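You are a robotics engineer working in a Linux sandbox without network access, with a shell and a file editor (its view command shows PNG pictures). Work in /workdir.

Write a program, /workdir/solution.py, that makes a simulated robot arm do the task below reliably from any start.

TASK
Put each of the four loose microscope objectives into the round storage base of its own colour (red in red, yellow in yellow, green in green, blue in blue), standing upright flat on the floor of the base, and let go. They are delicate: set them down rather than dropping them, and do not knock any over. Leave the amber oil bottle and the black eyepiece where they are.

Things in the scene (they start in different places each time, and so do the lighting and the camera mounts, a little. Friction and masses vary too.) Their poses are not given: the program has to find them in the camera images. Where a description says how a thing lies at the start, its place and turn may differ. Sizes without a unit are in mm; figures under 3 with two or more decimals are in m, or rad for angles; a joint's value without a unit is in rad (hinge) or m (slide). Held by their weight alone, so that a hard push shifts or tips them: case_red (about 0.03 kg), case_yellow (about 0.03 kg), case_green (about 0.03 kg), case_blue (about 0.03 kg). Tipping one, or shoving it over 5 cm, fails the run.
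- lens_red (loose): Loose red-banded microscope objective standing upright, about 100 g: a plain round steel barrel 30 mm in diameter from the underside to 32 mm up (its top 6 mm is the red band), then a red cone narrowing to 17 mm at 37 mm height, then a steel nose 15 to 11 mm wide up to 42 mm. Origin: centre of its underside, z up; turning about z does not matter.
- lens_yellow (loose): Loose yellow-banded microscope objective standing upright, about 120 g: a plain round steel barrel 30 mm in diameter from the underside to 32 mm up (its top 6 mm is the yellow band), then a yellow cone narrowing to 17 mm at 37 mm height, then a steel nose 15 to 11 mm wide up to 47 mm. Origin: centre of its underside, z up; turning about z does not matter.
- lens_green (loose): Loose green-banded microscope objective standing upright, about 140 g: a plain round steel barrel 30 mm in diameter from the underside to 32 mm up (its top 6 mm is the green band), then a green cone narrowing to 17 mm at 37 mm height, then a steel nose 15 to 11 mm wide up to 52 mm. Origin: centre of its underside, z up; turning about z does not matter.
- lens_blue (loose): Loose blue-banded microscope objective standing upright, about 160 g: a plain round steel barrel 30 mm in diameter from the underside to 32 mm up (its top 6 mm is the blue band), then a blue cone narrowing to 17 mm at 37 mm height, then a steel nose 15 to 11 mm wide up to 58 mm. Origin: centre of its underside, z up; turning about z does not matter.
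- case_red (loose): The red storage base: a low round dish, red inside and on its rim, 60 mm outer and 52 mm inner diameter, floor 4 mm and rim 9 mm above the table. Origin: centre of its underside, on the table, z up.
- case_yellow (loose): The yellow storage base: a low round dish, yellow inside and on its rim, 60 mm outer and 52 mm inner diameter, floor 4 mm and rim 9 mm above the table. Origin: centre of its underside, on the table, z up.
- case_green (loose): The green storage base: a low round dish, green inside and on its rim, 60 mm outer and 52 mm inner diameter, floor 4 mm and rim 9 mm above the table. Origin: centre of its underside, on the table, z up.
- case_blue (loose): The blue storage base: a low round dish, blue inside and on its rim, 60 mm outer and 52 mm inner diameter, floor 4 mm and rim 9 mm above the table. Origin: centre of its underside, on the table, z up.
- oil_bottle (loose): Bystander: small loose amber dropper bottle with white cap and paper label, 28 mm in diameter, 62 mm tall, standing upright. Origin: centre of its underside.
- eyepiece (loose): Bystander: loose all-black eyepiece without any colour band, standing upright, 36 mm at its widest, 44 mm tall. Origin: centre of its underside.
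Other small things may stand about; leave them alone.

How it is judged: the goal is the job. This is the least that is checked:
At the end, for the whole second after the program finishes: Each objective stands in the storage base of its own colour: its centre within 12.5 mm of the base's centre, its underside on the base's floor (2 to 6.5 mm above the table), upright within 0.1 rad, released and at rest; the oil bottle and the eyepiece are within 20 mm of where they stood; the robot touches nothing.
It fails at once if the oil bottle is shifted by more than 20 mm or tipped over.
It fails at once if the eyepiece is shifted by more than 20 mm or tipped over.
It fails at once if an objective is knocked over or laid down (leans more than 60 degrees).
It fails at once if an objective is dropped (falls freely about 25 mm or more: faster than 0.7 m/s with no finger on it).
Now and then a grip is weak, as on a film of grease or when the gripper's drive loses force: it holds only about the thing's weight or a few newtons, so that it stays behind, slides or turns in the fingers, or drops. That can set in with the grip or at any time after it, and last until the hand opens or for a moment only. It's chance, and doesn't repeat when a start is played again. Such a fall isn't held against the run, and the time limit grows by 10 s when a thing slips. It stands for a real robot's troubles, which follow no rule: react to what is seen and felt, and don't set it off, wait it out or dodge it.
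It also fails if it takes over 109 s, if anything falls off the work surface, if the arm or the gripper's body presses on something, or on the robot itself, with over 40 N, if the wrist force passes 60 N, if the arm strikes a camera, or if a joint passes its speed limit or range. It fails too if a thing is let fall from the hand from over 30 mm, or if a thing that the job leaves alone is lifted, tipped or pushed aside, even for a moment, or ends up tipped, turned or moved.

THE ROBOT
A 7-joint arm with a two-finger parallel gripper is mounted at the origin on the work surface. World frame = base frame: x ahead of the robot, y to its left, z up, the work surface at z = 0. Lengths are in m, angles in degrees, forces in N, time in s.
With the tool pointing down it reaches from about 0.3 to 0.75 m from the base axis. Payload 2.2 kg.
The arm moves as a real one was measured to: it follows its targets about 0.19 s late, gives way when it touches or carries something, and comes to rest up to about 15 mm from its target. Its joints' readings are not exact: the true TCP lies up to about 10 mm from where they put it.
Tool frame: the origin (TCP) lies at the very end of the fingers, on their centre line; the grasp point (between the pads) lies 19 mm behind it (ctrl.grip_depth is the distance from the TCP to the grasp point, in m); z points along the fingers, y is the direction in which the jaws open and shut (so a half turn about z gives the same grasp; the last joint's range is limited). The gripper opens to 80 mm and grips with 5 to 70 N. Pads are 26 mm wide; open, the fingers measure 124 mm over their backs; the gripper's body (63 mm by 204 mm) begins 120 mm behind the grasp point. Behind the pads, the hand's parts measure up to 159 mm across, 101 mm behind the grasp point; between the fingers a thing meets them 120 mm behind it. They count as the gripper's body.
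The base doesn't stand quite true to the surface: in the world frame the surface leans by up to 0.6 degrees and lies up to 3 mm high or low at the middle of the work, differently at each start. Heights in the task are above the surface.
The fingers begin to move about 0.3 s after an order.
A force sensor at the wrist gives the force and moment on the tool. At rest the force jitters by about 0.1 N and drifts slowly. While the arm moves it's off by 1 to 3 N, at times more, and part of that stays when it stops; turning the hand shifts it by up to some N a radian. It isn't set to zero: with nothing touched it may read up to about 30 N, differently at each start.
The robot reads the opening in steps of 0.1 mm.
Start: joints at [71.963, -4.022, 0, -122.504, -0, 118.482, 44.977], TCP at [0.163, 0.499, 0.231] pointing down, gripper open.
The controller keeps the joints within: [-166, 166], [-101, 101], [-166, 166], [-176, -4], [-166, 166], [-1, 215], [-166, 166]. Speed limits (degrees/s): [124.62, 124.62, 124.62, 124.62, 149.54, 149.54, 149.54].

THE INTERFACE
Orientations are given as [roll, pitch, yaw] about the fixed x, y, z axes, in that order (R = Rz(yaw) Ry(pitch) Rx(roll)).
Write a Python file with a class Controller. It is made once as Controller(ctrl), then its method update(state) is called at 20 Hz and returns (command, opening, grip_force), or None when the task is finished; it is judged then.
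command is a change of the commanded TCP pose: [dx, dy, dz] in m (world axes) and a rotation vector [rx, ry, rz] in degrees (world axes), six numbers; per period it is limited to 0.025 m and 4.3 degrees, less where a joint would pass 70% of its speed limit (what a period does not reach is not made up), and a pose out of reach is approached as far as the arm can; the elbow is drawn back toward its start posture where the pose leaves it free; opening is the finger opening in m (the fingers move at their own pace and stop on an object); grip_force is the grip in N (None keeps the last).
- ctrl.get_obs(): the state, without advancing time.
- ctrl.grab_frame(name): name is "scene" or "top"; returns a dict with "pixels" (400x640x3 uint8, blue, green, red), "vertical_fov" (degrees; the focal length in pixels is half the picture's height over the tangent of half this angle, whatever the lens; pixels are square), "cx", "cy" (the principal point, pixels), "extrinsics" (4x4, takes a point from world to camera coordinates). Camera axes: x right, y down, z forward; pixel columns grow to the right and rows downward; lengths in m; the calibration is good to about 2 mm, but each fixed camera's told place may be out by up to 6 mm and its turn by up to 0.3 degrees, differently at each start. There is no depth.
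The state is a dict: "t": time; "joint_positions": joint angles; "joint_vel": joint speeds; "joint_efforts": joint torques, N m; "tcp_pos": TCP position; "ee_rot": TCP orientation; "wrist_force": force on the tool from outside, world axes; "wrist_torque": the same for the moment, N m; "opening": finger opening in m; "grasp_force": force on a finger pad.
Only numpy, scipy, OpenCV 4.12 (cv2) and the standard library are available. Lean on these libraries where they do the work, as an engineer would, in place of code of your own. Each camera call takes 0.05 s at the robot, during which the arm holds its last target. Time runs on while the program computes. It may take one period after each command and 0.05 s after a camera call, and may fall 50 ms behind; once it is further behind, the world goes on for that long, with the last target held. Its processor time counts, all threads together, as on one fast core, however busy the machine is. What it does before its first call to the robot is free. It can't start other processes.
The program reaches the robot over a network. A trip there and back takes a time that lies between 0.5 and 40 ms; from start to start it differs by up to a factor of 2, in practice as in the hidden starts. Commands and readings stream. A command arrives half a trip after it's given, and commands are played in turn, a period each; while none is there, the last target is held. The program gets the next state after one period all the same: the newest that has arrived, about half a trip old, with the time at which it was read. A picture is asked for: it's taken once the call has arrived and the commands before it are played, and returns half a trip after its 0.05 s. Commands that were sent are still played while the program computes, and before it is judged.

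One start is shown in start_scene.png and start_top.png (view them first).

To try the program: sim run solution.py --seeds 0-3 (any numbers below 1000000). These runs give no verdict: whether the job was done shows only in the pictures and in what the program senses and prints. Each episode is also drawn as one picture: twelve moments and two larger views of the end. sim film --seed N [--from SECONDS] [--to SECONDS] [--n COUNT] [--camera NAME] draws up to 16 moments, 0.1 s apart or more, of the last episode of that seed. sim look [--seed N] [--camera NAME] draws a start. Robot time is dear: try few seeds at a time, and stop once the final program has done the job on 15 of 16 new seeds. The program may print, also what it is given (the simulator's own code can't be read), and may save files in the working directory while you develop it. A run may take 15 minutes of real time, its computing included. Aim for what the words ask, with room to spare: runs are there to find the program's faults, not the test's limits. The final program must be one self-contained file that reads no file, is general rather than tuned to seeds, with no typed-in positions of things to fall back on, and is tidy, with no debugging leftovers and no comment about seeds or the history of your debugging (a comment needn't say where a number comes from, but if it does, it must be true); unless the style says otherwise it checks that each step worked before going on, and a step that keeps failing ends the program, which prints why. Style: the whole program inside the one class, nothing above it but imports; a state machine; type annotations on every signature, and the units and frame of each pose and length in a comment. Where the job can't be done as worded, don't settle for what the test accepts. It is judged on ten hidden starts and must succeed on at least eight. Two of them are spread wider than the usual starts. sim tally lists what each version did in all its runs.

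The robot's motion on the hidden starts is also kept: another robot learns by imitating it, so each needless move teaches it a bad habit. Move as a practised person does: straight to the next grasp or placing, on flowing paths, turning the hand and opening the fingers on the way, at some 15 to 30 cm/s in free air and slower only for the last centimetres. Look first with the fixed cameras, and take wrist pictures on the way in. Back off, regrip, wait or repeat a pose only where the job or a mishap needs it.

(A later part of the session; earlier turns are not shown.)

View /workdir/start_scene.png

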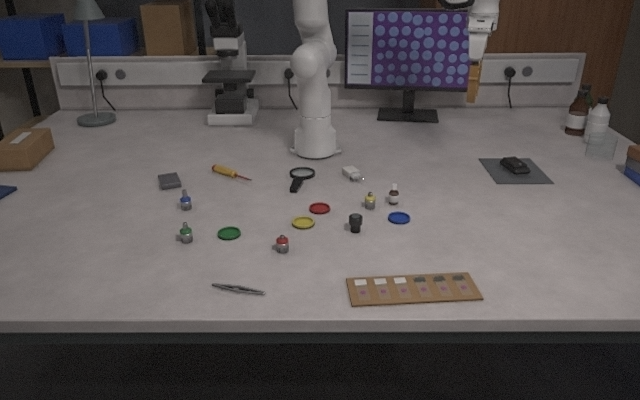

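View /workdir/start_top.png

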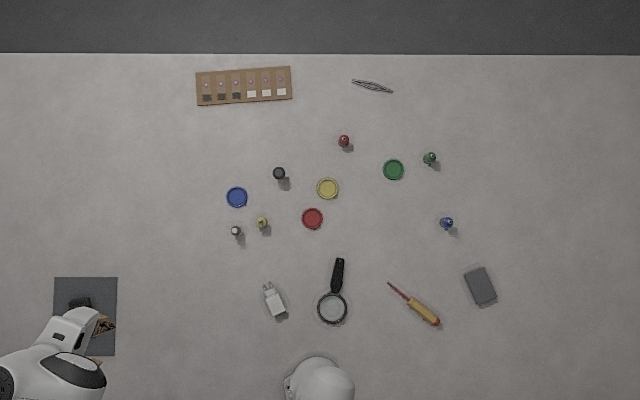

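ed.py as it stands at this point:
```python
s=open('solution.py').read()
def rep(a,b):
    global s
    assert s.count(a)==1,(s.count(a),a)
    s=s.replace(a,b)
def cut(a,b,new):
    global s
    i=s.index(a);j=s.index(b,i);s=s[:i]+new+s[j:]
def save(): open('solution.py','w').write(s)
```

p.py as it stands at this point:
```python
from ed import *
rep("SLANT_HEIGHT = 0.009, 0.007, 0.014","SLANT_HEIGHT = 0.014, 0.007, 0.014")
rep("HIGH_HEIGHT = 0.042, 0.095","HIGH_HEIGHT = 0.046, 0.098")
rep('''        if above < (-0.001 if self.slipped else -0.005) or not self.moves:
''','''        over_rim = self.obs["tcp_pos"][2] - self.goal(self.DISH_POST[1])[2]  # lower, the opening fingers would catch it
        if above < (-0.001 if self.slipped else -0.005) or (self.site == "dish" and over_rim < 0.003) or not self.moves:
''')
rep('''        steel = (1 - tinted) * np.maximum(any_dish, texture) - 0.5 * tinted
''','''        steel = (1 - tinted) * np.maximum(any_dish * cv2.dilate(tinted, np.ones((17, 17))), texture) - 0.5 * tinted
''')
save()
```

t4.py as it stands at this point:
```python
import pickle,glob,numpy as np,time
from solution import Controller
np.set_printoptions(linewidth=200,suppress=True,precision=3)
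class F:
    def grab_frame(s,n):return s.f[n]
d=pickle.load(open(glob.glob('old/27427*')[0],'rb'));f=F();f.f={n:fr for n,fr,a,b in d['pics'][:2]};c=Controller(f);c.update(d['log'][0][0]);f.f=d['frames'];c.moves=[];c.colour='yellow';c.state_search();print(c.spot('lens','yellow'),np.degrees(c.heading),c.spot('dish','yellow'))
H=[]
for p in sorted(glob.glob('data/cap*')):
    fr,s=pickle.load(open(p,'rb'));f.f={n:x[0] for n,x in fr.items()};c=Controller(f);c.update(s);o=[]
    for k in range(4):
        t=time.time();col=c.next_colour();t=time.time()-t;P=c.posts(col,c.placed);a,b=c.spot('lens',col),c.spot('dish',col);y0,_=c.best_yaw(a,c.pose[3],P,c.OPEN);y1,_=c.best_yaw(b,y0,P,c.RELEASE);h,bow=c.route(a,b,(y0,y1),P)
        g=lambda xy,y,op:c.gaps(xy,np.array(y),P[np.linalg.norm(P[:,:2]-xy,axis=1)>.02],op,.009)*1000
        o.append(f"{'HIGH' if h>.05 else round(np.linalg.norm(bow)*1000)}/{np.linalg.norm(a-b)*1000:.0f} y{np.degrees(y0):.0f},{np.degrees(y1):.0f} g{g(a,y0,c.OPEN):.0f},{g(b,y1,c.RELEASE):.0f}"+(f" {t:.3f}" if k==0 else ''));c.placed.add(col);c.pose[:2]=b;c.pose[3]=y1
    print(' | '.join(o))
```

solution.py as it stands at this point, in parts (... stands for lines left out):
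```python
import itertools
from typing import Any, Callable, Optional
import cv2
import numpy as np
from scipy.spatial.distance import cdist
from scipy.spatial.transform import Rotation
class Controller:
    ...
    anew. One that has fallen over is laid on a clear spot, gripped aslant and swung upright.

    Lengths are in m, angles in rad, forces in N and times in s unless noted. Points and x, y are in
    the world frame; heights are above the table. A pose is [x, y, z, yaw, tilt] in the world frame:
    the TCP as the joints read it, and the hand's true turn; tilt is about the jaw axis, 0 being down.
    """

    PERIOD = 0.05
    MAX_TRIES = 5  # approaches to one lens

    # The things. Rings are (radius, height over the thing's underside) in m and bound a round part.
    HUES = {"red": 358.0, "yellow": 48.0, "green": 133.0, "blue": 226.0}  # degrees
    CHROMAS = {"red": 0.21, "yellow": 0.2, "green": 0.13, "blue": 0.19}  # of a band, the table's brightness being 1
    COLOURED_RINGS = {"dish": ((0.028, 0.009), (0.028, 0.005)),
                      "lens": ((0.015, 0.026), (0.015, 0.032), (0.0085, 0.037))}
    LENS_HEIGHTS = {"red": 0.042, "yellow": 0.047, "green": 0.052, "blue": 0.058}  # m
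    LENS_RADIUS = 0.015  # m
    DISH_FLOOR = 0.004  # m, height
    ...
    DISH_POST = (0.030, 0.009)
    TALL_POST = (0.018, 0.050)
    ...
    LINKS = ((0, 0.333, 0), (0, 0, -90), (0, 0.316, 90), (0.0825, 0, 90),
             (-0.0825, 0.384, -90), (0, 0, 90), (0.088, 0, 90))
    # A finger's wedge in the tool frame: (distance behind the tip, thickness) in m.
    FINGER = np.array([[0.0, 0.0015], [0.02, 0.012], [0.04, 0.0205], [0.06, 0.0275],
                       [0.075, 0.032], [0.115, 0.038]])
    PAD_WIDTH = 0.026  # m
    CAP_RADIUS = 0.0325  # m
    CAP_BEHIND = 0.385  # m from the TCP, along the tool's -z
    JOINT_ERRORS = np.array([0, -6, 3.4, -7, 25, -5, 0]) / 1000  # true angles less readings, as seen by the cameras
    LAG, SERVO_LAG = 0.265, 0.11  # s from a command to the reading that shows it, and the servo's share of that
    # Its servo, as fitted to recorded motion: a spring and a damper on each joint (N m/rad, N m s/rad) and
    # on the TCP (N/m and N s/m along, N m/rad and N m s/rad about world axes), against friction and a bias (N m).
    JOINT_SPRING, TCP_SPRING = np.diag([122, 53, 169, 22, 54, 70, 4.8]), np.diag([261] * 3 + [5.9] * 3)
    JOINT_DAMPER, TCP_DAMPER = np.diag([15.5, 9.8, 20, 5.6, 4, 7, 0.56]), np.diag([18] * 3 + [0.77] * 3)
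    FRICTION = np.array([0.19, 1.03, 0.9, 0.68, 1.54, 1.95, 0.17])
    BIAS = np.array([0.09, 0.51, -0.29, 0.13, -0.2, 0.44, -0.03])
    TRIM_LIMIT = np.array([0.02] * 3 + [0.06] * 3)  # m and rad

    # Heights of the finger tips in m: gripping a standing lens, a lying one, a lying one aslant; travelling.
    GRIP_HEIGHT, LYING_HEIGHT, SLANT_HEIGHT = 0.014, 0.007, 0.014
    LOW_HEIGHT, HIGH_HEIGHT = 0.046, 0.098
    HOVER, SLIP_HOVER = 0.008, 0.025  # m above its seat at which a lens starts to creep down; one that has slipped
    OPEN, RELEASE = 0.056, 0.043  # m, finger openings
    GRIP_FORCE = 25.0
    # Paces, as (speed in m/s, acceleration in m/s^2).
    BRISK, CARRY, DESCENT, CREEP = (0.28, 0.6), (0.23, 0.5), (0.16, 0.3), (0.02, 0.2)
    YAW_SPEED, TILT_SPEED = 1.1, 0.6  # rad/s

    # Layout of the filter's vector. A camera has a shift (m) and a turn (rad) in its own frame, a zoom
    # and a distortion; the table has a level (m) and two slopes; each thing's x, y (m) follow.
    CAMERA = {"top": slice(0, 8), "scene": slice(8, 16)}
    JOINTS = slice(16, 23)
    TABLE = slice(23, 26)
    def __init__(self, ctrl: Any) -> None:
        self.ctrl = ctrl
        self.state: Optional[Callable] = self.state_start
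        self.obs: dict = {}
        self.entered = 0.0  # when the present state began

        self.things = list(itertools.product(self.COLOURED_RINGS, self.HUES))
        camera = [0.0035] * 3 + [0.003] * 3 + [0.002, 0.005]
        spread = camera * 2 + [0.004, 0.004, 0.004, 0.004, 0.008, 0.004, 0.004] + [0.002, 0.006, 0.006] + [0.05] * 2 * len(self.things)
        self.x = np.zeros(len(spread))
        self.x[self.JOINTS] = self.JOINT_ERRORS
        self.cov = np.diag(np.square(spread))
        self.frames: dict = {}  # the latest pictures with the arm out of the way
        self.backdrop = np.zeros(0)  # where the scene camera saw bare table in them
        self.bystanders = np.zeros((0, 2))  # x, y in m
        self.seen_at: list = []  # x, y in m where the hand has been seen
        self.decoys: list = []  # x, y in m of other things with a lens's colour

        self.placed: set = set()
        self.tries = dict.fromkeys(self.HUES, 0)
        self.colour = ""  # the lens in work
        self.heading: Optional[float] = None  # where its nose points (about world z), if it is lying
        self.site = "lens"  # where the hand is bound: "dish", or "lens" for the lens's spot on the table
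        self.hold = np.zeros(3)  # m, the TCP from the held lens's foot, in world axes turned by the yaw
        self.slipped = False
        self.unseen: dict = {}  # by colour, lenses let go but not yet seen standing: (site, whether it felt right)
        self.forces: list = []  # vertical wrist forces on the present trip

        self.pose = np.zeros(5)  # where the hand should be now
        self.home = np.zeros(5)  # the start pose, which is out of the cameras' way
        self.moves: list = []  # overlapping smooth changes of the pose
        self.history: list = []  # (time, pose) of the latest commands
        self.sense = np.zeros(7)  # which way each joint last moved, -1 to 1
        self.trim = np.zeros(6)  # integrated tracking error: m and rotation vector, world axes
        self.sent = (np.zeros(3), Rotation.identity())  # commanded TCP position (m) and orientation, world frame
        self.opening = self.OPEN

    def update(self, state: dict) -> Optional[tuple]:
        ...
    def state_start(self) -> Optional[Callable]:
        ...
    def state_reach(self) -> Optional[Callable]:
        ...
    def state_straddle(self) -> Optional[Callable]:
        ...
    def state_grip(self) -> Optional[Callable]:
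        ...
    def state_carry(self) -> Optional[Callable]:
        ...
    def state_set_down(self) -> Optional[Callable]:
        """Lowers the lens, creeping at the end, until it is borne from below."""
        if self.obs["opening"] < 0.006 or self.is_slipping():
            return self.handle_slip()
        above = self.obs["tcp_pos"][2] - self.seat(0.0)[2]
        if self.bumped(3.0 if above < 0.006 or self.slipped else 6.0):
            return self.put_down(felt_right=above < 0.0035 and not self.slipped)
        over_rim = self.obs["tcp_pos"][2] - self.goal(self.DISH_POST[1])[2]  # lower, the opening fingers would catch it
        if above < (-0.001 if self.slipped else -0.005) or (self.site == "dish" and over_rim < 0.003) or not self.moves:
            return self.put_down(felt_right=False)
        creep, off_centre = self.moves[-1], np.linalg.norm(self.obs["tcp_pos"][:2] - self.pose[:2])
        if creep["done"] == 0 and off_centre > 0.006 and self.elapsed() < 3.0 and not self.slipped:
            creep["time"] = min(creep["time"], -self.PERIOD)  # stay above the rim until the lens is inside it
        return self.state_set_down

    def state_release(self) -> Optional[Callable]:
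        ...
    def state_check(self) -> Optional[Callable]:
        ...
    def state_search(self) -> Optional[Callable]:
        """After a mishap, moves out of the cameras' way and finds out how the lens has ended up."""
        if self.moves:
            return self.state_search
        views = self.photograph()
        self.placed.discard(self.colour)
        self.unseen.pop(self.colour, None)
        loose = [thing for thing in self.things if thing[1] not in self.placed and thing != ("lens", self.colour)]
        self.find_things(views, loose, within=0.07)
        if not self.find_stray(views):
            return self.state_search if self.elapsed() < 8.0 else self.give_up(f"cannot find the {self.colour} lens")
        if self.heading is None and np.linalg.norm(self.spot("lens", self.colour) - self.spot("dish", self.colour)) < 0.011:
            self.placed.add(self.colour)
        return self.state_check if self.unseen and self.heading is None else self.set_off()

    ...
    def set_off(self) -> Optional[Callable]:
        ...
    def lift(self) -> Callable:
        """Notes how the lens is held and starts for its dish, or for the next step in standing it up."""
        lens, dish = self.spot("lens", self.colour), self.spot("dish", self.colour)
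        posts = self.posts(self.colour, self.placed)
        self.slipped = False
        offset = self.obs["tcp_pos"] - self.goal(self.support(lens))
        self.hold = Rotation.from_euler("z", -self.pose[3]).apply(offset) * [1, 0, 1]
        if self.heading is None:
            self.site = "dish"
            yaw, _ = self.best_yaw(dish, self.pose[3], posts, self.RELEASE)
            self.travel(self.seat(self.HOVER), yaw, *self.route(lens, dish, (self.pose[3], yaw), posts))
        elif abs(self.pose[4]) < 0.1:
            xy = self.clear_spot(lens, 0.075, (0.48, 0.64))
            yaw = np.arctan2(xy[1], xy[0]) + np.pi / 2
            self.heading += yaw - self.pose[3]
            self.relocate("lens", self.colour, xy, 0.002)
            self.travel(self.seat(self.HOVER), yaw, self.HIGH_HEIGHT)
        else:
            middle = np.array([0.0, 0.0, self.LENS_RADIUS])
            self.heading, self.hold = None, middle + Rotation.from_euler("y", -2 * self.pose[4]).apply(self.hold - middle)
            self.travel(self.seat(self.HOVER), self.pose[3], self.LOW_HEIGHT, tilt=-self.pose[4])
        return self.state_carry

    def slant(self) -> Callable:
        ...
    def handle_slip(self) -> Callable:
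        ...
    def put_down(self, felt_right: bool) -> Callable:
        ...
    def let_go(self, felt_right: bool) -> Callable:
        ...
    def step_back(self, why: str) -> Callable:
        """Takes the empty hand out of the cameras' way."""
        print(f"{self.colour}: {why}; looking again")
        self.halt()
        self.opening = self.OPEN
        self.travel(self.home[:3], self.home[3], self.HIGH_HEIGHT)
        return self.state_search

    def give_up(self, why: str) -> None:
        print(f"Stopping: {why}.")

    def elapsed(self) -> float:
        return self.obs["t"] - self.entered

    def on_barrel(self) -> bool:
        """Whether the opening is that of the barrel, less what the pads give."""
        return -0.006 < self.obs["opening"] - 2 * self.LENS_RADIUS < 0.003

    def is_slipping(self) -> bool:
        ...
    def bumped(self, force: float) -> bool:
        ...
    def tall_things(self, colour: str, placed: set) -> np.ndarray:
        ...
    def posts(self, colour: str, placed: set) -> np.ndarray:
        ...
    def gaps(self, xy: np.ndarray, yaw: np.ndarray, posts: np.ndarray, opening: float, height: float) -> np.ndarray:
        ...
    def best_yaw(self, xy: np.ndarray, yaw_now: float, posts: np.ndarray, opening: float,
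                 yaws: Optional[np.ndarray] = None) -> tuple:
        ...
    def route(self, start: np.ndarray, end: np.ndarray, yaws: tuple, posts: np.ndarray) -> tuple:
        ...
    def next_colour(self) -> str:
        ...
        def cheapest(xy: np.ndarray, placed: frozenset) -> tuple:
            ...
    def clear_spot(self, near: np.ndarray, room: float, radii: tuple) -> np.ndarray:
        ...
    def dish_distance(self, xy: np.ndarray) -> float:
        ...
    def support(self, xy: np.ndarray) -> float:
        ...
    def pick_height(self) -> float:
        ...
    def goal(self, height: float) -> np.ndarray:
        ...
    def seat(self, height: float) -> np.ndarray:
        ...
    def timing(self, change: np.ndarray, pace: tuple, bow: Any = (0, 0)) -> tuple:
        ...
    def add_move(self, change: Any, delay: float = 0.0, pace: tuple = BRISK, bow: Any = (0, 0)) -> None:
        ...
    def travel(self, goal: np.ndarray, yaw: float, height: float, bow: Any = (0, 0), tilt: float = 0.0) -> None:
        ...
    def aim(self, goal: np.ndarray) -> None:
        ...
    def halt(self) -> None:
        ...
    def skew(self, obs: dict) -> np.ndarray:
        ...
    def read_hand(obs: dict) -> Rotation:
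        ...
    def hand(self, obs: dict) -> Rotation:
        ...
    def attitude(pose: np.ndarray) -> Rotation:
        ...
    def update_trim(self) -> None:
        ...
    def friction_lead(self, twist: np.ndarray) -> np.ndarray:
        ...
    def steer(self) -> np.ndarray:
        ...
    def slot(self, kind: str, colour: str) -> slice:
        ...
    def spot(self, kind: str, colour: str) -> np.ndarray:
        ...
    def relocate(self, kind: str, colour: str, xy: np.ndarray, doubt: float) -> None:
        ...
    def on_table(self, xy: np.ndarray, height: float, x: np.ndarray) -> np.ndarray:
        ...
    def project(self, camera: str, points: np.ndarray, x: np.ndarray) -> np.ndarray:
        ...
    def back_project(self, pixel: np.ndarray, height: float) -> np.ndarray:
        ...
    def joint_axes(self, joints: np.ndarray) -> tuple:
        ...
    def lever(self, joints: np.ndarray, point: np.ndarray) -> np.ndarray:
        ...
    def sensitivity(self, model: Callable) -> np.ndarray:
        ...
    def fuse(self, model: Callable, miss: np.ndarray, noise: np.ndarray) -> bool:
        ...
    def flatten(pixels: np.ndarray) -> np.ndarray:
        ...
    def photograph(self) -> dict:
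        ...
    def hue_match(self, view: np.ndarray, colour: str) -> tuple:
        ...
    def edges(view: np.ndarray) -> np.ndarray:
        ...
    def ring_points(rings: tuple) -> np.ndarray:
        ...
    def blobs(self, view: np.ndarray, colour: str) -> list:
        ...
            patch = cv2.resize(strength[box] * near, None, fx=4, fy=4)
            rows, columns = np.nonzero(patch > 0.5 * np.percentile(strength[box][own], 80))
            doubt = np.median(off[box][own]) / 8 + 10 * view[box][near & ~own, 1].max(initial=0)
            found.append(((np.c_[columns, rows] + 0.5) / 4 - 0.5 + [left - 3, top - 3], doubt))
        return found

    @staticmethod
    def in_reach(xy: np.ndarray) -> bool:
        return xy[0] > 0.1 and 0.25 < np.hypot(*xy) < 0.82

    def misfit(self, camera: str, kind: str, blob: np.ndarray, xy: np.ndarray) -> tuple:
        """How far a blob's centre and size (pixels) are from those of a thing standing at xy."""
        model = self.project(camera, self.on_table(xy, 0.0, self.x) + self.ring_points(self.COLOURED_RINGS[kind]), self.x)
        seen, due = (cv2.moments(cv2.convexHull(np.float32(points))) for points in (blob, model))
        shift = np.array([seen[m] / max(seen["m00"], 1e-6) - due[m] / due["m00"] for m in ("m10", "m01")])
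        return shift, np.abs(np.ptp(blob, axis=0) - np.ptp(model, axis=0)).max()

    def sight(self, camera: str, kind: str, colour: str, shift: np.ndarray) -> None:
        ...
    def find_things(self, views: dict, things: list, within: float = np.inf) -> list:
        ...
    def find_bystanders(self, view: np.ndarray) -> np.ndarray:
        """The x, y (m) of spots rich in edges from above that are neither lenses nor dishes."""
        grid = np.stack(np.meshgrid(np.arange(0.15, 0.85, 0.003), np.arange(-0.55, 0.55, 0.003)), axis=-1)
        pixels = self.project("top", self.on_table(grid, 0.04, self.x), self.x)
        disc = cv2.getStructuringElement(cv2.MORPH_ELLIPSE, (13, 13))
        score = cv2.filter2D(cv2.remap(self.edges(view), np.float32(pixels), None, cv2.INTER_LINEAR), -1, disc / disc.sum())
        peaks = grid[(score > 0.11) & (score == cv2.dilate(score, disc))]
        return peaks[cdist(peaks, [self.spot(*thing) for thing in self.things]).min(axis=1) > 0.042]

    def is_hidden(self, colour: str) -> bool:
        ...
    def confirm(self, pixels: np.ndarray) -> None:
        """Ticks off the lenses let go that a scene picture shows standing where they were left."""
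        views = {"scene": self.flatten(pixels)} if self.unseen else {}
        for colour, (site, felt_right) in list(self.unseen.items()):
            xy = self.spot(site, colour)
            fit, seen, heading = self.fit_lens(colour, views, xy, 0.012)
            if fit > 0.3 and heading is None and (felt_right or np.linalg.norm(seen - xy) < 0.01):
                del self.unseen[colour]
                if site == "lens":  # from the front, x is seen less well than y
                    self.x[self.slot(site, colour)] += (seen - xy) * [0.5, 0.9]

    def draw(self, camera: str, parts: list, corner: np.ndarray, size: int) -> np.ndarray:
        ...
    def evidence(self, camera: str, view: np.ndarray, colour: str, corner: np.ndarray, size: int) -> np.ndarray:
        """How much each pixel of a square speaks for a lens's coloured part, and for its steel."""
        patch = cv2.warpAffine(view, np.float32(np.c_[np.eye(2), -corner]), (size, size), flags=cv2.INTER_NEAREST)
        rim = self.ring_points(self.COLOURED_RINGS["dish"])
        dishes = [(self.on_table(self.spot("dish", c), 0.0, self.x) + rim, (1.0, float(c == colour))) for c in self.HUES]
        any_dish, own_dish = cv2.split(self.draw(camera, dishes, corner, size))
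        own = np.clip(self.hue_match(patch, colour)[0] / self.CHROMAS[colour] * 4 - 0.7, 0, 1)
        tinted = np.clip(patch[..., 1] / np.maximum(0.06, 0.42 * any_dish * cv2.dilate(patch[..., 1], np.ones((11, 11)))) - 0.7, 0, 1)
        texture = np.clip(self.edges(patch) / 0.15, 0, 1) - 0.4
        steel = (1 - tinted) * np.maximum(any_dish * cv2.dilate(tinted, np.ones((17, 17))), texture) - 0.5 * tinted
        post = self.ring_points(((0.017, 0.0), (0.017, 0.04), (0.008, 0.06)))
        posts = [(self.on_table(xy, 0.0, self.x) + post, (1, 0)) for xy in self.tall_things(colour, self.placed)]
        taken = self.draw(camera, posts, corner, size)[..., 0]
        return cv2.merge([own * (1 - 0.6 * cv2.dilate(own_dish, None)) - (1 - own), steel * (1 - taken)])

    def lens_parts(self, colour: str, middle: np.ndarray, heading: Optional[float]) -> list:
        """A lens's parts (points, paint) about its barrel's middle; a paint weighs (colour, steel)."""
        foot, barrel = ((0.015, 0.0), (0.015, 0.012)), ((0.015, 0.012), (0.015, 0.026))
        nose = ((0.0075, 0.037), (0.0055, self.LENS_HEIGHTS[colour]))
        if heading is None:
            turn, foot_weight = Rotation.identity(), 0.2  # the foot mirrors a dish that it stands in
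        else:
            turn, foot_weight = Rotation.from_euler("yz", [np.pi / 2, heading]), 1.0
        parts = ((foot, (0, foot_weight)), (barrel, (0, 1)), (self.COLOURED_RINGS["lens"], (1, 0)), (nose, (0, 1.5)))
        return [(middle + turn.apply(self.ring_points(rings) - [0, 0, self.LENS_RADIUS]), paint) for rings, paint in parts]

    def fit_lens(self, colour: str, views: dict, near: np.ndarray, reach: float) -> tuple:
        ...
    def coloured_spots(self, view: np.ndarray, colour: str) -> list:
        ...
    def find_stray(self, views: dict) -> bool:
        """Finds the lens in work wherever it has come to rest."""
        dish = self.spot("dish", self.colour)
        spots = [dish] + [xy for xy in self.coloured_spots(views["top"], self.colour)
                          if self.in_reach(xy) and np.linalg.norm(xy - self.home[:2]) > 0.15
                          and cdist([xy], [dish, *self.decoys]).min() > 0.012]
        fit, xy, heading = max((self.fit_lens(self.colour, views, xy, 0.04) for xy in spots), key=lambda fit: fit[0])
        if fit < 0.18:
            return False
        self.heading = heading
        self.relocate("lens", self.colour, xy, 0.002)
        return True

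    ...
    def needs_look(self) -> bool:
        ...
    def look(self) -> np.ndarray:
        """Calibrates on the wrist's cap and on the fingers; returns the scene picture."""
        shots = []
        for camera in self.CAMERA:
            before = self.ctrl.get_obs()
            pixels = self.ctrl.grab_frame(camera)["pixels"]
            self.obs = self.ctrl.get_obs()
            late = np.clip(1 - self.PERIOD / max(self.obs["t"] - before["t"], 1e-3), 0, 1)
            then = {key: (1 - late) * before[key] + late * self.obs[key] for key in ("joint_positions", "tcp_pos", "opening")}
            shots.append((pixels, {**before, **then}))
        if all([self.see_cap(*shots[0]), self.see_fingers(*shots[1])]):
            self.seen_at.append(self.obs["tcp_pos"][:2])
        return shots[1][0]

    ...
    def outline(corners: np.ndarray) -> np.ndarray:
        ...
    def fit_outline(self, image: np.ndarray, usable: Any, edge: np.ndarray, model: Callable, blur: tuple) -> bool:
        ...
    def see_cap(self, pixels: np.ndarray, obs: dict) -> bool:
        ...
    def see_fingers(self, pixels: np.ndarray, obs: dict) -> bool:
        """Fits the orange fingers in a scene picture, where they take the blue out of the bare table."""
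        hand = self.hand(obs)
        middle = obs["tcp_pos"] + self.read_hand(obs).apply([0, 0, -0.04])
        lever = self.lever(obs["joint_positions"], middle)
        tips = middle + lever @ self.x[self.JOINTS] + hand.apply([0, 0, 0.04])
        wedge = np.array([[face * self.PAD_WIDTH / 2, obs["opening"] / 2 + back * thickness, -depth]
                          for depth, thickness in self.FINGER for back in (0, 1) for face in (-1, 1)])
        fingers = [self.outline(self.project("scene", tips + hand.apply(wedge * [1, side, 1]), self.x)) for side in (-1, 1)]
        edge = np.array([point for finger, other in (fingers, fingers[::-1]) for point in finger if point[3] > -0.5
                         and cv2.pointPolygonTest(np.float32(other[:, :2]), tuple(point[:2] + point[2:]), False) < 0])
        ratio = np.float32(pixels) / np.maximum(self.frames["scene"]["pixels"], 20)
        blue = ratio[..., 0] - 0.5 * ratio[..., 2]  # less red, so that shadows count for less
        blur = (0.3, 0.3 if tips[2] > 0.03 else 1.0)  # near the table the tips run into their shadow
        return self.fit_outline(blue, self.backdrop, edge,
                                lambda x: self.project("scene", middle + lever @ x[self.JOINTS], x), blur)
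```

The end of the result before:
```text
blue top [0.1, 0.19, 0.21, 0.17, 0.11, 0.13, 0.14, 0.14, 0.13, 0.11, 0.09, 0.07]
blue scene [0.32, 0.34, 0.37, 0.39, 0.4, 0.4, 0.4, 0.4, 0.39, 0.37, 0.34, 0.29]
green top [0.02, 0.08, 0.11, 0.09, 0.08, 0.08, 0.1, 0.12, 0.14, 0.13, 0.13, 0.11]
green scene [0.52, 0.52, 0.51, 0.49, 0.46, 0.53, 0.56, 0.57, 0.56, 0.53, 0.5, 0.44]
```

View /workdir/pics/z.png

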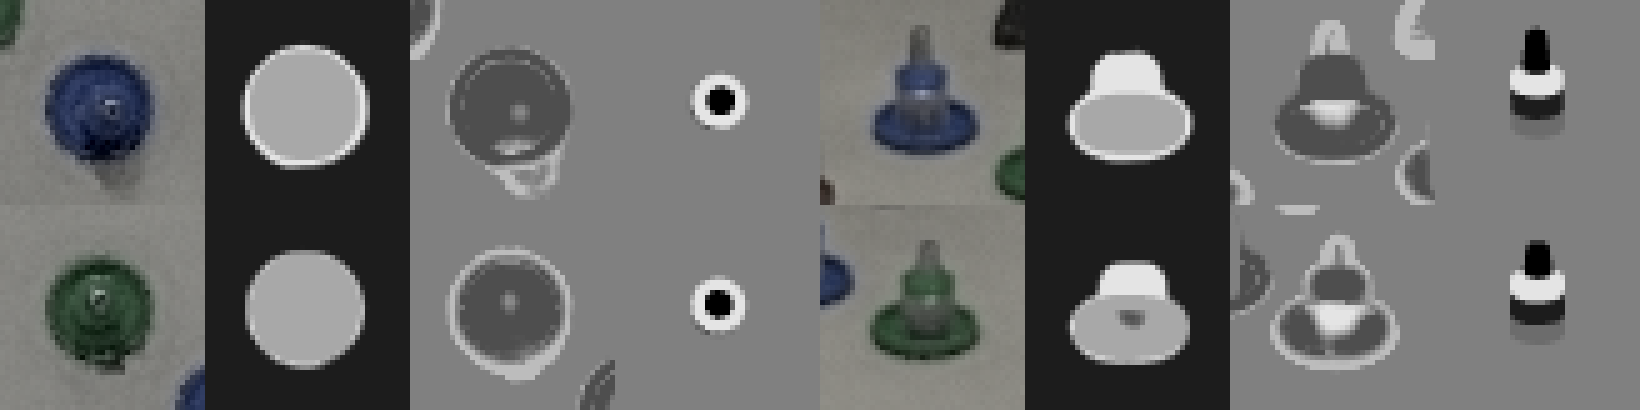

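```bash
cd /workdir && cat > t6.py <<'E'
import pickle,sys,glob,numpy as np,cv2
from solution import Controller
from multiprocessing import Pool
np.set_printoptions(linewidth=200,suppress=True,precision=2)
class C(Controller):
    def evidence(self, camera, view, colour, corner, size):
        patch = cv2.warpAffine(view, np.float32(np.c_[np.eye(2), -corner]), (size, size), flags=cv2.INTER_NEAREST)
        rim = self.ring_points(self.COLOURED_RINGS["dish"])
        dishes = [(self.on_table(self.spot("dish", c), 0.0, self.x) + rim, (1.0, float(c == colour))) for c in self.HUES]
        any_dish, own_dish = cv2.split(self.draw(camera, dishes, corner, size))
        s=self.hue_match(patch, colour)[0]
        own = np.clip(s / np.maximum(self.CHROMAS[colour],self.A*cv2.dilate(s,np.ones((7,7)))) * 4 - 0.7, 0, 1)
        tinted = np.clip(patch[..., 1] / np.maximum(0.06, 0.42 * any_dish * cv2.dilate(patch[..., 1], np.ones((11, 11)))) - 0.7, 0, 1)
        if self.B: tinted=np.maximum(tinted,any_dish*np.clip((self.B-patch[...,2])*10,0,1))
        texture = np.clip(self.edges(patch) / 0.15, 0, 1) - 0.4
        steel = (1 - tinted) * np.maximum(any_dish * cv2.dilate(tinted, np.ones((17, 17))), texture) - 0.5 * tinted
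        post = self.ring_points(((0.017, 0.0), (0.017, 0.04), (0.008, 0.06)))
        posts = [(self.on_table(xy, 0.0, self.x) + post, (1, 0)) for xy in self.tall_things(colour, self.placed)]
        taken = self.draw(camera, posts, corner, size)[..., 0]
        return cv2.merge([own * (1 - 0.6 * cv2.dilate(own_dish, None)) - (1 - own), steel * (1 - taken)])
F=[p for p in sorted(glob.glob('old/*.pkl')+glob.glob('runs/*')) if int(p.split('/')[1][:5])>27600]
def f(p,A,B):
    d=pickle.load(open(p,'rb'));c=C(None);c.A=A;c.B=B;c.x=d['x'];c.frames=d['frames'];v={n:c.flatten(f['pixels']) for n,f in c.frames.items()};c.placed=set(c.HUES);o=[]
    first={n:c.flatten(f['pixels']) for n,f,a,b in d['pics'][:2]}
    for col in c.HUES:
        xy=c.spot('dish',col);a=c.fit_lens(col,v,xy,.04);b=c.fit_lens(col,v,xy+[-.022,0],.008);s=c.fit_lens(col,{'scene':v['scene']},xy,.012);e=c.fit_lens(col,{'scene':first['scene']},xy,.012)
        c.placed=set();x=c.x;c.x=d['log'][0][6];l=c.spot('lens',col);t=c.fit_lens(col,first,l,.03);c.x=x;c.placed=set(c.HUES)
        o.append([a[0],*(a[1]-xy)*1000,a[2] is not None,a[0]-b[0],s[0],(s[1]-xy)[0]*1000,s[2] is not None,e[0],t[0],np.linalg.norm(t[1]-l)*1000,t[2] is not None])
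    return o
with Pool(4) as P:
  print('fit dx dy lying margin | scene dx lying | empty | table err lying')
  for A,B in eval(sys.argv[1]):
    o=np.concatenate(P.starmap(f,[(p,A,B) for p in F]));print(A,B,len(o));print(' ',o.min(0),'\n ',o.mean(0),'\n ',o.max(0))
E
export OMP_NUM_THREADS=1; time python3 t6.py "[(0,0),(1.5,0),(0,.35),(1.5,.35),(2,.35),(1.5,.45)]"
```

```text
fit dx dy lying margin | scene dx lying | empty | table err lying
0 0 56
  [  0.24 -20.    -7.     0.     0.     0.41 -12.     0.    -0.     0.37   0.     0.  ] 
  [ 0.35 -2.41 -1.54  0.    0.11  0.53 -3.86  0.    0.05  0.44  1.98  0.  ] 
  [0.43 5.   3.   0.   0.24 0.66 3.   0.   0.14 0.53 3.61 0.  ]
1.5 0 56
  [ 0.21 -7.   -6.    0.    0.06  0.33 -8.    0.   -0.09  0.2   0.    0.  ] 
  [ 0.31 -1.23 -1.36  0.    0.16  0.45 -2.23  0.   -0.01  0.34  1.05  0.  ] 
  [0.38 5.   3.   0.   0.28 0.59 3.   0.   0.07 0.45 2.83 0.  ]
0 0.35 56
  [  0.24  -7.    -7.     0.     0.02   0.41 -12.     0.    -0.     0.37   0.     0.  ] 
  [ 0.35 -2.18 -1.54  0.    0.11  0.53 -3.98  0.    0.05  0.44  1.98  0.  ] 
  [0.43 5.   3.   0.   0.24 0.66 3.   0.   0.14 0.53 3.61 0.  ]
1.5 0.35 56
  [ 0.21 -7.   -6.    0.    0.06  0.33 -8.    0.   -0.09  0.2   0.    0.  ] 
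  [ 0.3  -1.3  -1.41  0.    0.16  0.45 -2.27  0.   -0.01  0.34  1.05  0.  ] 
  [0.38 5.   3.   0.   0.28 0.59 3.   0.   0.06 0.45 2.83 0.  ]
2 0.35 56
  [ 0.14 -7.   -5.    0.    0.08  0.19 -8.    0.   -0.16  0.06  0.    0.  ] 
  [ 0.21 -0.82 -1.23  0.    0.17  0.32 -2.77  0.   -0.08  0.17  8.77  0.41] 
  [ 0.28  5.    3.    0.    0.27  0.46  2.    0.    0.02  0.27 25.46  1.  ]
1.5 0.45 56
  [ 0.2  -7.   -5.    0.    0.06  0.31 -8.    0.   -0.09  0.2   0.    0.  ] 
  [ 0.29 -1.68 -1.29  0.    0.15  0.43 -2.66  0.   -0.02  0.34  1.05  0.  ] 
  [0.36 5.   3.   0.   0.28 0.56 3.   0.   0.04 0.45 2.83 0.  ]

real	0m38.914s
user	2m14.462s
sys	0m0.861s
```

```bash
cd /workdir && export OMP_NUM_THREADS=1; python3 t6.py "[(1.1,.35),(1.25,.35),(1.25,0)]"
```

```text
fit dx dy lying margin | scene dx lying | empty | table err lying
1.1 0.35 56
  [ 0.23 -7.   -6.    0.    0.05  0.39 -9.    0.   -0.05  0.32  0.    0.  ] 
  [ 0.34 -1.55 -1.37  0.    0.14  0.51 -2.43  0.    0.02  0.42  1.29  0.  ] 
  [0.42 5.   3.   0.   0.26 0.65 3.   0.   0.1  0.53 2.24 0.  ]
1.25 0.35 56
  [ 0.22 -7.   -6.    0.    0.06  0.37 -8.    0.   -0.06  0.28  0.    0.  ] 
  [ 0.33 -1.21 -1.3   0.    0.15  0.49 -2.11  0.    0.01  0.4   1.18  0.  ] 
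  [0.41 5.   3.   0.   0.27 0.64 3.   0.   0.08 0.5  2.83 0.  ]
1.25 0 56
  [ 0.22 -7.   -6.    0.    0.05  0.37 -8.    0.   -0.06  0.28  0.    0.  ] 
  [ 0.33 -1.14 -1.32  0.    0.15  0.49 -2.09  0.    0.01  0.4   1.18  0.  ] 
  [0.41 5.   3.   0.   0.27 0.64 3.   0.   0.08 0.5  2.83 0.  ]
```

```bash
cd /workdir && cat > p.py <<'E'
from ed import *
rep('''        own = np.clip(self.hue_match(patch, colour)[0] / self.CHROMAS[colour] * 4 - 0.7, 0, 1)
        tinted = np.clip(patch[..., 1] / np.maximum(0.06, 0.42 * any_dish * cv2.dilate(patch[..., 1], np.ones((11, 11)))) - 0.7, 0, 1)
''','''        strength, chroma = self.hue_match(patch, colour)[0], patch[..., 1]
        full = np.maximum(self.CHROMAS[colour], 1.25 * cv2.dilate(strength, np.ones((7, 7))))  # strong colours bleed
        own = np.clip(strength / full * 4 - 0.7, 0, 1)
        faint = np.maximum(0.06, 0.42 * any_dish * cv2.dilate(chroma, np.ones((11, 11))))  # steel mirrors a dish
        tinted = np.clip(chroma / faint - 0.7, 0, 1)
''')
rep("if fit > 0.3 and","if fit > 0.27 and")
rep("if fit < 0.18:","if fit < 0.16:")
save()
E
python3 p.py; python3 t4.py | head -1; cat > t7.py <<'E'
import pickle,glob,numpy as np
from solution import Controller
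np.set_printoptions(linewidth=200,suppress=True,precision=3)
for p in sorted(glob.glob('old/27[4-9]*')+glob.glob('runs/*')):
    d=pickle.load(open(p,'rb'));P=d['pics'];log=d['log'];t=np.array([l[0]['t'] for l in log])
    for i in range(2,len(P)-1):
        k=min(np.searchsorted(t,P[i][2]['t']-1e-3),len(t)-1)
        if P[i][0]=='top' and log[k][1]=='state_search' and P[i][2]['t']<=t[-1]:
            class F:
                def grab_frame(s,n):return P[i+(n=='scene')][1]
            c=Controller(F());v=c.photograph();c.x=log[k][6].copy();c.colour=log[k-1][5];l=c.spot('lens',c.colour);r=c.fit_lens(c.colour,v,l+.01,.04)
            print(p,round(t[k],1),c.colour,round(r[0],2),(r[1]-l)*1000,r[2] and round(np.degrees(r[2])))
E
python3 t7.py
```

```text
[0.48  0.165] -70.0 [0.533 0.256]
old/27427_14968.pkl 9.4 yellow 0.47 [-1.  2.] 170
old/27427_14968.pkl 18.5 yellow 0.47 [-1.  2.] 170
old/27427_14968.pkl 27.5 yellow 0.47 [-1.  2.] 170
old/27427_14968.pkl 36.5 yellow 0.46 [-1.  2.] 170
old/27427_14968.pkl 45.6 yellow 0.46 [-1.  2.] 170
old/27460_27187.pkl 11.0 blue 0.43 [1. 0.] None
old/27460_27187.pkl 35.8 red 0.41 [0. 0.] 70
old/27878_27180.pkl 19.3 yellow 0.39 [ 0. -1.] None
old/27878_27180.pkl 20.6 red -0.17 [ -6. -19.] -160
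old/27878_27180.pkl 42.2 red 0.35 [6. 1.] 70
runs/28119_28594.pkl 10.6 blue 0.35 [0. 2.] None
runs/28121_3513.pkl 9.5 red 0.39 [-3.  1.] None
runs/28121_3513.pkl 33.9 green 0.44 [1. 0.] None
```

```bash
cd /workdir && cat > t8.py <<'E'
import pickle,glob,numpy as np,cv2
from solution import Controller
class F:
    def grab_frame(s,n):return s.f[n]
f=F();pts=[]
S=[(lambda a:({n:x[0] for n,x in a[0].items()},a[1]))(pickle.load(open(p,'rb'))) for p in sorted(glob.glob('data/cap*'))]
for p in glob.glob('old/27[6-9]*')+glob.glob('old/28*')+glob.glob('runs/*'):
    d=pickle.load(open(p,'rb'));S.append(({n:fr for n,fr,a,b in d['pics'][:2]},d['log'][0][0]))
for fr,s in S:
    f.f=fr;c=Controller(f);c.update(s);pts+=[c.spot(*t) for t in c.things]
pts=np.array(pts);r=np.hypot(*pts.T);b=np.degrees(np.arctan2(pts[:,1],pts[:,0]));print(r.min(),r.max(),b.min(),b.max(),pts.min(0),pts.max(0))
out=[]
for n in('top','scene'):
    im=f.f[n]['pixels'].copy()
    for q in c.project(n,c.on_table(pts,.01,c.x),c.x):cv2.circle(im,tuple(q.astype(int)),2,(255,0,255),-1)
    out.append(im)
cv2.imwrite('pics/z.png',np.hstack(out))
E
python3 t8.py; awk 'length>120{print FILENAME":"FNR": "length}' solution.py
```

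View /workdir/pics/z.png

```text
0.4263133613862279 0.7224163897143735 -43.07226902554606 46.67256239783165 [ 0.33930939 -0.38618695] [0.71970568 0.38572931]
solution.py:84: 135
solution.py:242: 124
solution.py:284: 122
solution.py:692: 122
solution.py:733: 124
solution.py:770: 121
solution.py:793: 123
solution.py:854: 126
solution.py:912: 124
```

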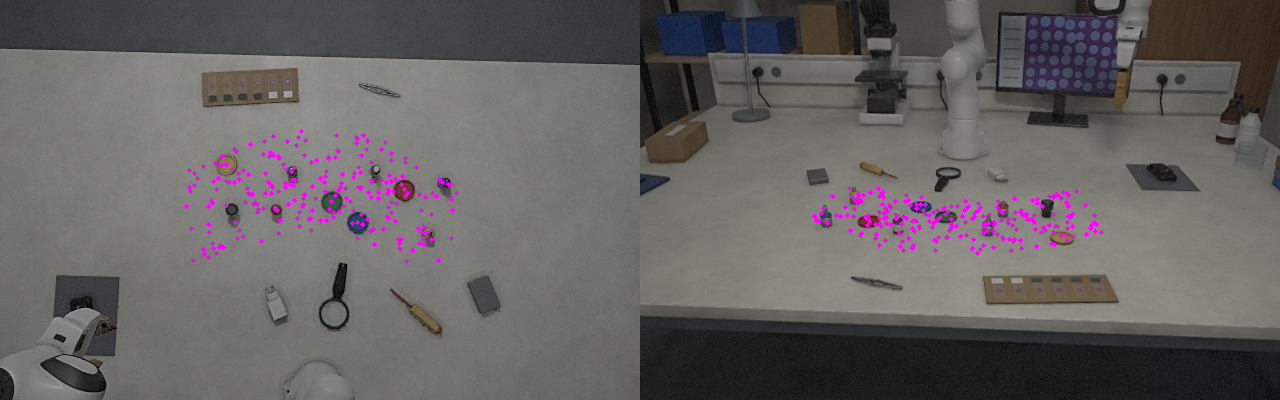

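```bash
cd /workdir && cat > t9.py <<'E'
import pickle,glob,numpy as np,cv2
from solution import Controller
class F:
    def grab_frame(s,n):return s.f[n]
f=F();out=[]
for p in sorted(glob.glob('data/cap*'))[:12]:
    fr,s=pickle.load(open(p,'rb'));f.f={n:x[0] for n,x in fr.items()};c=Controller(f);c.update(s);im=cv2.resize(f.f['top']['pixels'],None,fx=1.3,fy=1.3);pr=lambda xy,h:((c.project('top',c.on_table(xy,h,c.x),c.x)+.5)*1.3).astype(np.int32)
    for q in pr(c.bystanders,.04):cv2.circle(im,tuple(q),9,(255,0,255),1)
    a=np.linspace(-1,1,30);cv2.polylines(im,[pr(.33*np.c_[np.cos(a),np.sin(a)],.02)],False,(0,0,0))
    for k in range(4):
        col=c.next_colour();P=c.posts(col,c.placed);a,b=c.spot('lens',col),c.spot('dish',col);y0,_=c.best_yaw(a,c.pose[3],P,c.OPEN);y1,_=c.best_yaw(b,y0,P,c.RELEASE);h,bow=c.route(a,b,(y0,y1),P)
        sh=np.linspace(0,1,30)[:,None];cv2.polylines(im,[pr(a+sh*(b-a)+4*sh*(1-sh)*bow,.02)],False,(0,255,0) if h<.05 else (0,0,255));c.placed.add(col);c.pose[:2]=b;c.pose[3]=y1
    out.append(im[130:460,200:680])
cv2.imwrite('pics/z.png',np.vstack([np.hstack(out[i:i+4]) for i in range(0,12,4)]))
E
python3 t9.py
```

View /workdir/pics/z.png

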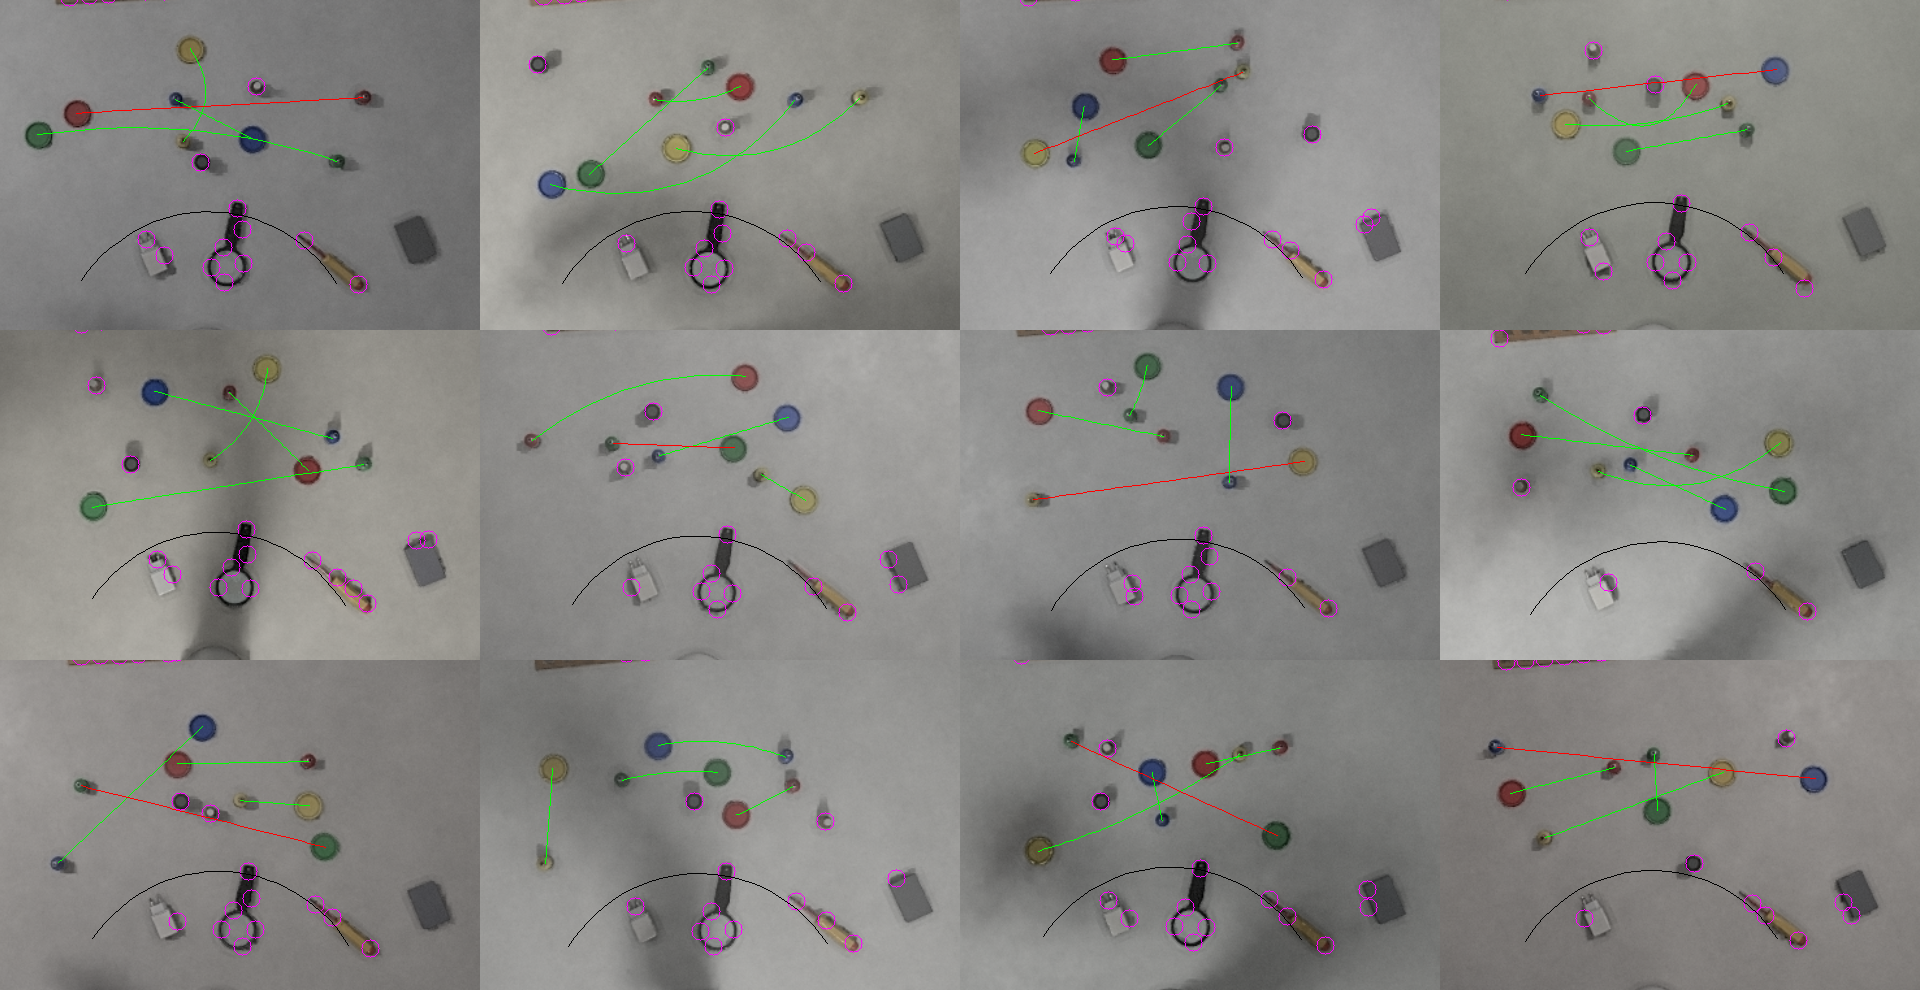

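```bash
cd /workdir && cat > p.py <<'E'
from ed import *
rep('''        spread = camera * 2 + [0.004, 0.004, 0.004, 0.004, 0.008, 0.004, 0.004] + [0.002, 0.006, 0.006] + [0.05] * 2 * len(self.things)
''','''        joints, table = [0.004, 0.004, 0.004, 0.004, 0.008, 0.004, 0.004], [0.002, 0.006, 0.006]
        spread = camera * 2 + joints + table + [0.05] * 2 * len(self.things)  # standard deviations at the start
''')
rep('''        if self.heading is None and np.linalg.norm(self.spot("lens", self.colour) - self.spot("dish", self.colour)) < 0.011:
''','''        off_centre = np.linalg.norm(self.spot("lens", self.colour) - self.spot("dish", self.colour))
        if self.heading is None and off_centre < 0.011:
''')
rep('''            middle = np.array([0.0, 0.0, self.LENS_RADIUS])
            self.heading, self.hold = None, middle + Rotation.from_euler("y", -2 * self.pose[4]).apply(self.hold - middle)
''','''            middle = np.array([0.0, 0.0, self.LENS_RADIUS])  # m, the barrel's middle from where it rests
            self.hold = middle + Rotation.from_euler("y", -2 * self.pose[4]).apply(self.hold - middle)
            self.heading = None
''')
rep('''        model = self.project(camera, self.on_table(xy, 0.0, self.x) + self.ring_points(self.COLOURED_RINGS[kind]), self.x)
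''','''        rings = self.ring_points(self.COLOURED_RINGS[kind])
        model = self.project(camera, self.on_table(xy, 0.0, self.x) + rings, self.x)
''')
rep('''        score = cv2.filter2D(cv2.remap(self.edges(view), np.float32(pixels), None, cv2.INTER_LINEAR), -1, disc / disc.sum())
''','''        edges = cv2.remap(self.edges(view), np.float32(pixels), None, cv2.INTER_LINEAR)
        score = cv2.filter2D(edges, -1, disc / disc.sum())
''')
rep('''        dishes = [(self.on_table(self.spot("dish", c), 0.0, self.x) + rim, (1.0, float(c == colour))) for c in self.HUES]
''','''        dishes = [(self.on_table(self.spot("dish", c), 0.0, self.x) + rim, (1, int(c == colour))) for c in self.HUES]
''')
rep('''        return [(middle + turn.apply(self.ring_points(rings) - [0, 0, self.LENS_RADIUS]), paint) for rings, paint in parts]
''','''        return [(middle + turn.apply(self.ring_points(rings) - [0, 0, self.LENS_RADIUS]), paint)
                for rings, paint in parts]
''')
rep('''            then = {key: (1 - late) * before[key] + late * self.obs[key] for key in ("joint_positions", "tcp_pos", "opening")}
''','''            then = {key: (1 - late) * before[key] + late * self.obs[key]
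                    for key in ("joint_positions", "tcp_pos", "opening")}
''')
rep('''        fingers = [self.outline(self.project("scene", tips + hand.apply(wedge * [1, side, 1]), self.x)) for side in (-1, 1)]
''','''        fingers = [self.outline(self.project("scene", tips + hand.apply(wedge * [1, side, 1]), self.x))
                   for side in (-1, 1)]
''')
rep('''    def give_up(self, why: str) -> None:
''','''    def give_up(self, why: str) -> None:
        """Ends the program, saying why."""
''')
rep('''    def elapsed(self) -> float:
''','''    def elapsed(self) -> float:
        """The time spent in the present state."""
''')
rep('''    def in_reach(xy: np.ndarray) -> bool:
''','''    def in_reach(xy: np.ndarray) -> bool:
        """Whether xy (m) lies in the arm's field of work."""
''')
rep("    GRIP_FORCE = 25.0\n","    GRIP_FORCE = 25.0  # N\n")
rep("    PERIOD = 0.05\n","    PERIOD = 0.05  # s\n")
rep("# true angles less readings, as seen by the cameras","# rad, true less read, as seen by the cameras")
rep('''        above = self.obs["tcp_pos"][2] - self.seat(0.0)[2]
''','''        above = self.obs["tcp_pos"][2] - self.seat(0.0)[2]  # m, the lens over its seat
''')
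rep('''        over_rim = self.obs["tcp_pos"][2] - self.goal(self.DISH_POST[1])[2]  # lower, the opening fingers would catch it
        if above < (-0.001 if self.slipped else -0.005) or (self.site == "dish" and over_rim < 0.003) or not self.moves:
''','''        # The finger tips must stay above a dish's rim, or they would catch it as they open.
        at_rim = self.site == "dish" and self.obs["tcp_pos"][2] < self.goal(self.DISH_POST[1] + 0.003)[2]
        if at_rim or above < (-0.001 if self.slipped else -0.005) or not self.moves:
''')
rep('''        self.opening = self.OPEN

    def update''','''        self.opening = self.OPEN  # m, as commanded

    def update''')
rep("self.pose = np.zeros(5)  # where the hand should be now","self.pose = np.zeros(5)  # where the hand should be now (m and rad, world frame)")
rep("self.home = np.zeros(5)  # the start pose, which is out of the cameras' way","self.home = np.zeros(5)  # the start pose (m and rad, world frame), which is out of the cameras' way")
save()
E
python3 p.py; awk 'length>120{print FILENAME":"FNR": "length}' solution.py; python3 -m pyflakes solution.py 2>&1 | head; python3 - <<'E'
import ast,re
s=open('/workdir/solution.py').read();t=ast.parse(s)
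for n in ast.walk(t):
    if isinstance(n,ast.FunctionDef):
        if n.returns is None or any(a.annotation is None for a in n.args.args if a.arg!='self'):print('ann',n.name)
        if len(re.findall(r'\b'+n.name+r'\b',s))<2:print('unused',n.name)
for k in set(re.findall(r'\b[A-Z][A-Z_]{2,}\b',s)):
    if len(re.findall(r'\b'+k+r'\b',s))<2 and 'cv2.'+k not in s:print('const',k)
E
python3 t4.py | head -2; sim run solution.py --seeds 200-203
```

```text
unused __init__
unused update
[0.48  0.165] -70.0 [0.533 0.256]
42/209 y57,52 g26,57 0.023 | 40/666 y17,17 g98,42 | 0/193 y17,17 g63,66 | HIGH/642 y17,17 g173,35
seed 200: ran (30.25 s, 0.28 s of it while the program computed)
  peaks (forces smoothed over 0.04 s; joint_speed as a share of its limit): {'wrist_N': 4.67, 'joint_speed': 0.38}
  printed:
    All four objectives stand in their bases.
seed 201: ran (31.27 s, 0.36 s of it while the program computed)
  peaks (forces smoothed over 0.04 s; joint_speed as a share of its limit): {'wrist_N': 4.82, 'joint_speed': 0.35}
  printed:
    All four objectives stand in their bases.
seed 202: ran (27.15 s, 0.38 s of it while the program computed)
  peaks (forces smoothed over 0.04 s; joint_speed as a share of its limit): {'wrist_N': 4.75, 'joint_speed': 0.42}
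  printed:
    All four objectives stand in their bases.
seed 203: ran (31.91 s, 0.29 s of it while the program computed)
  peaks (forces smoothed over 0.04 s; joint_speed as a share of its limit): {'wrist_N': 4.65, 'joint_speed': 0.43}
  printed:
    All four objectives stand in their bases.
seed 200 drawn, picture: /workdir/pics/film_49_200.png
seed 201 drawn, picture: /workdir/pics/film_49_201.png
seed 202 drawn, picture: /workdir/pics/film_49_202.png
seed 203 drawn, picture: /workdir/pics/film_49_203.png
4 run
```

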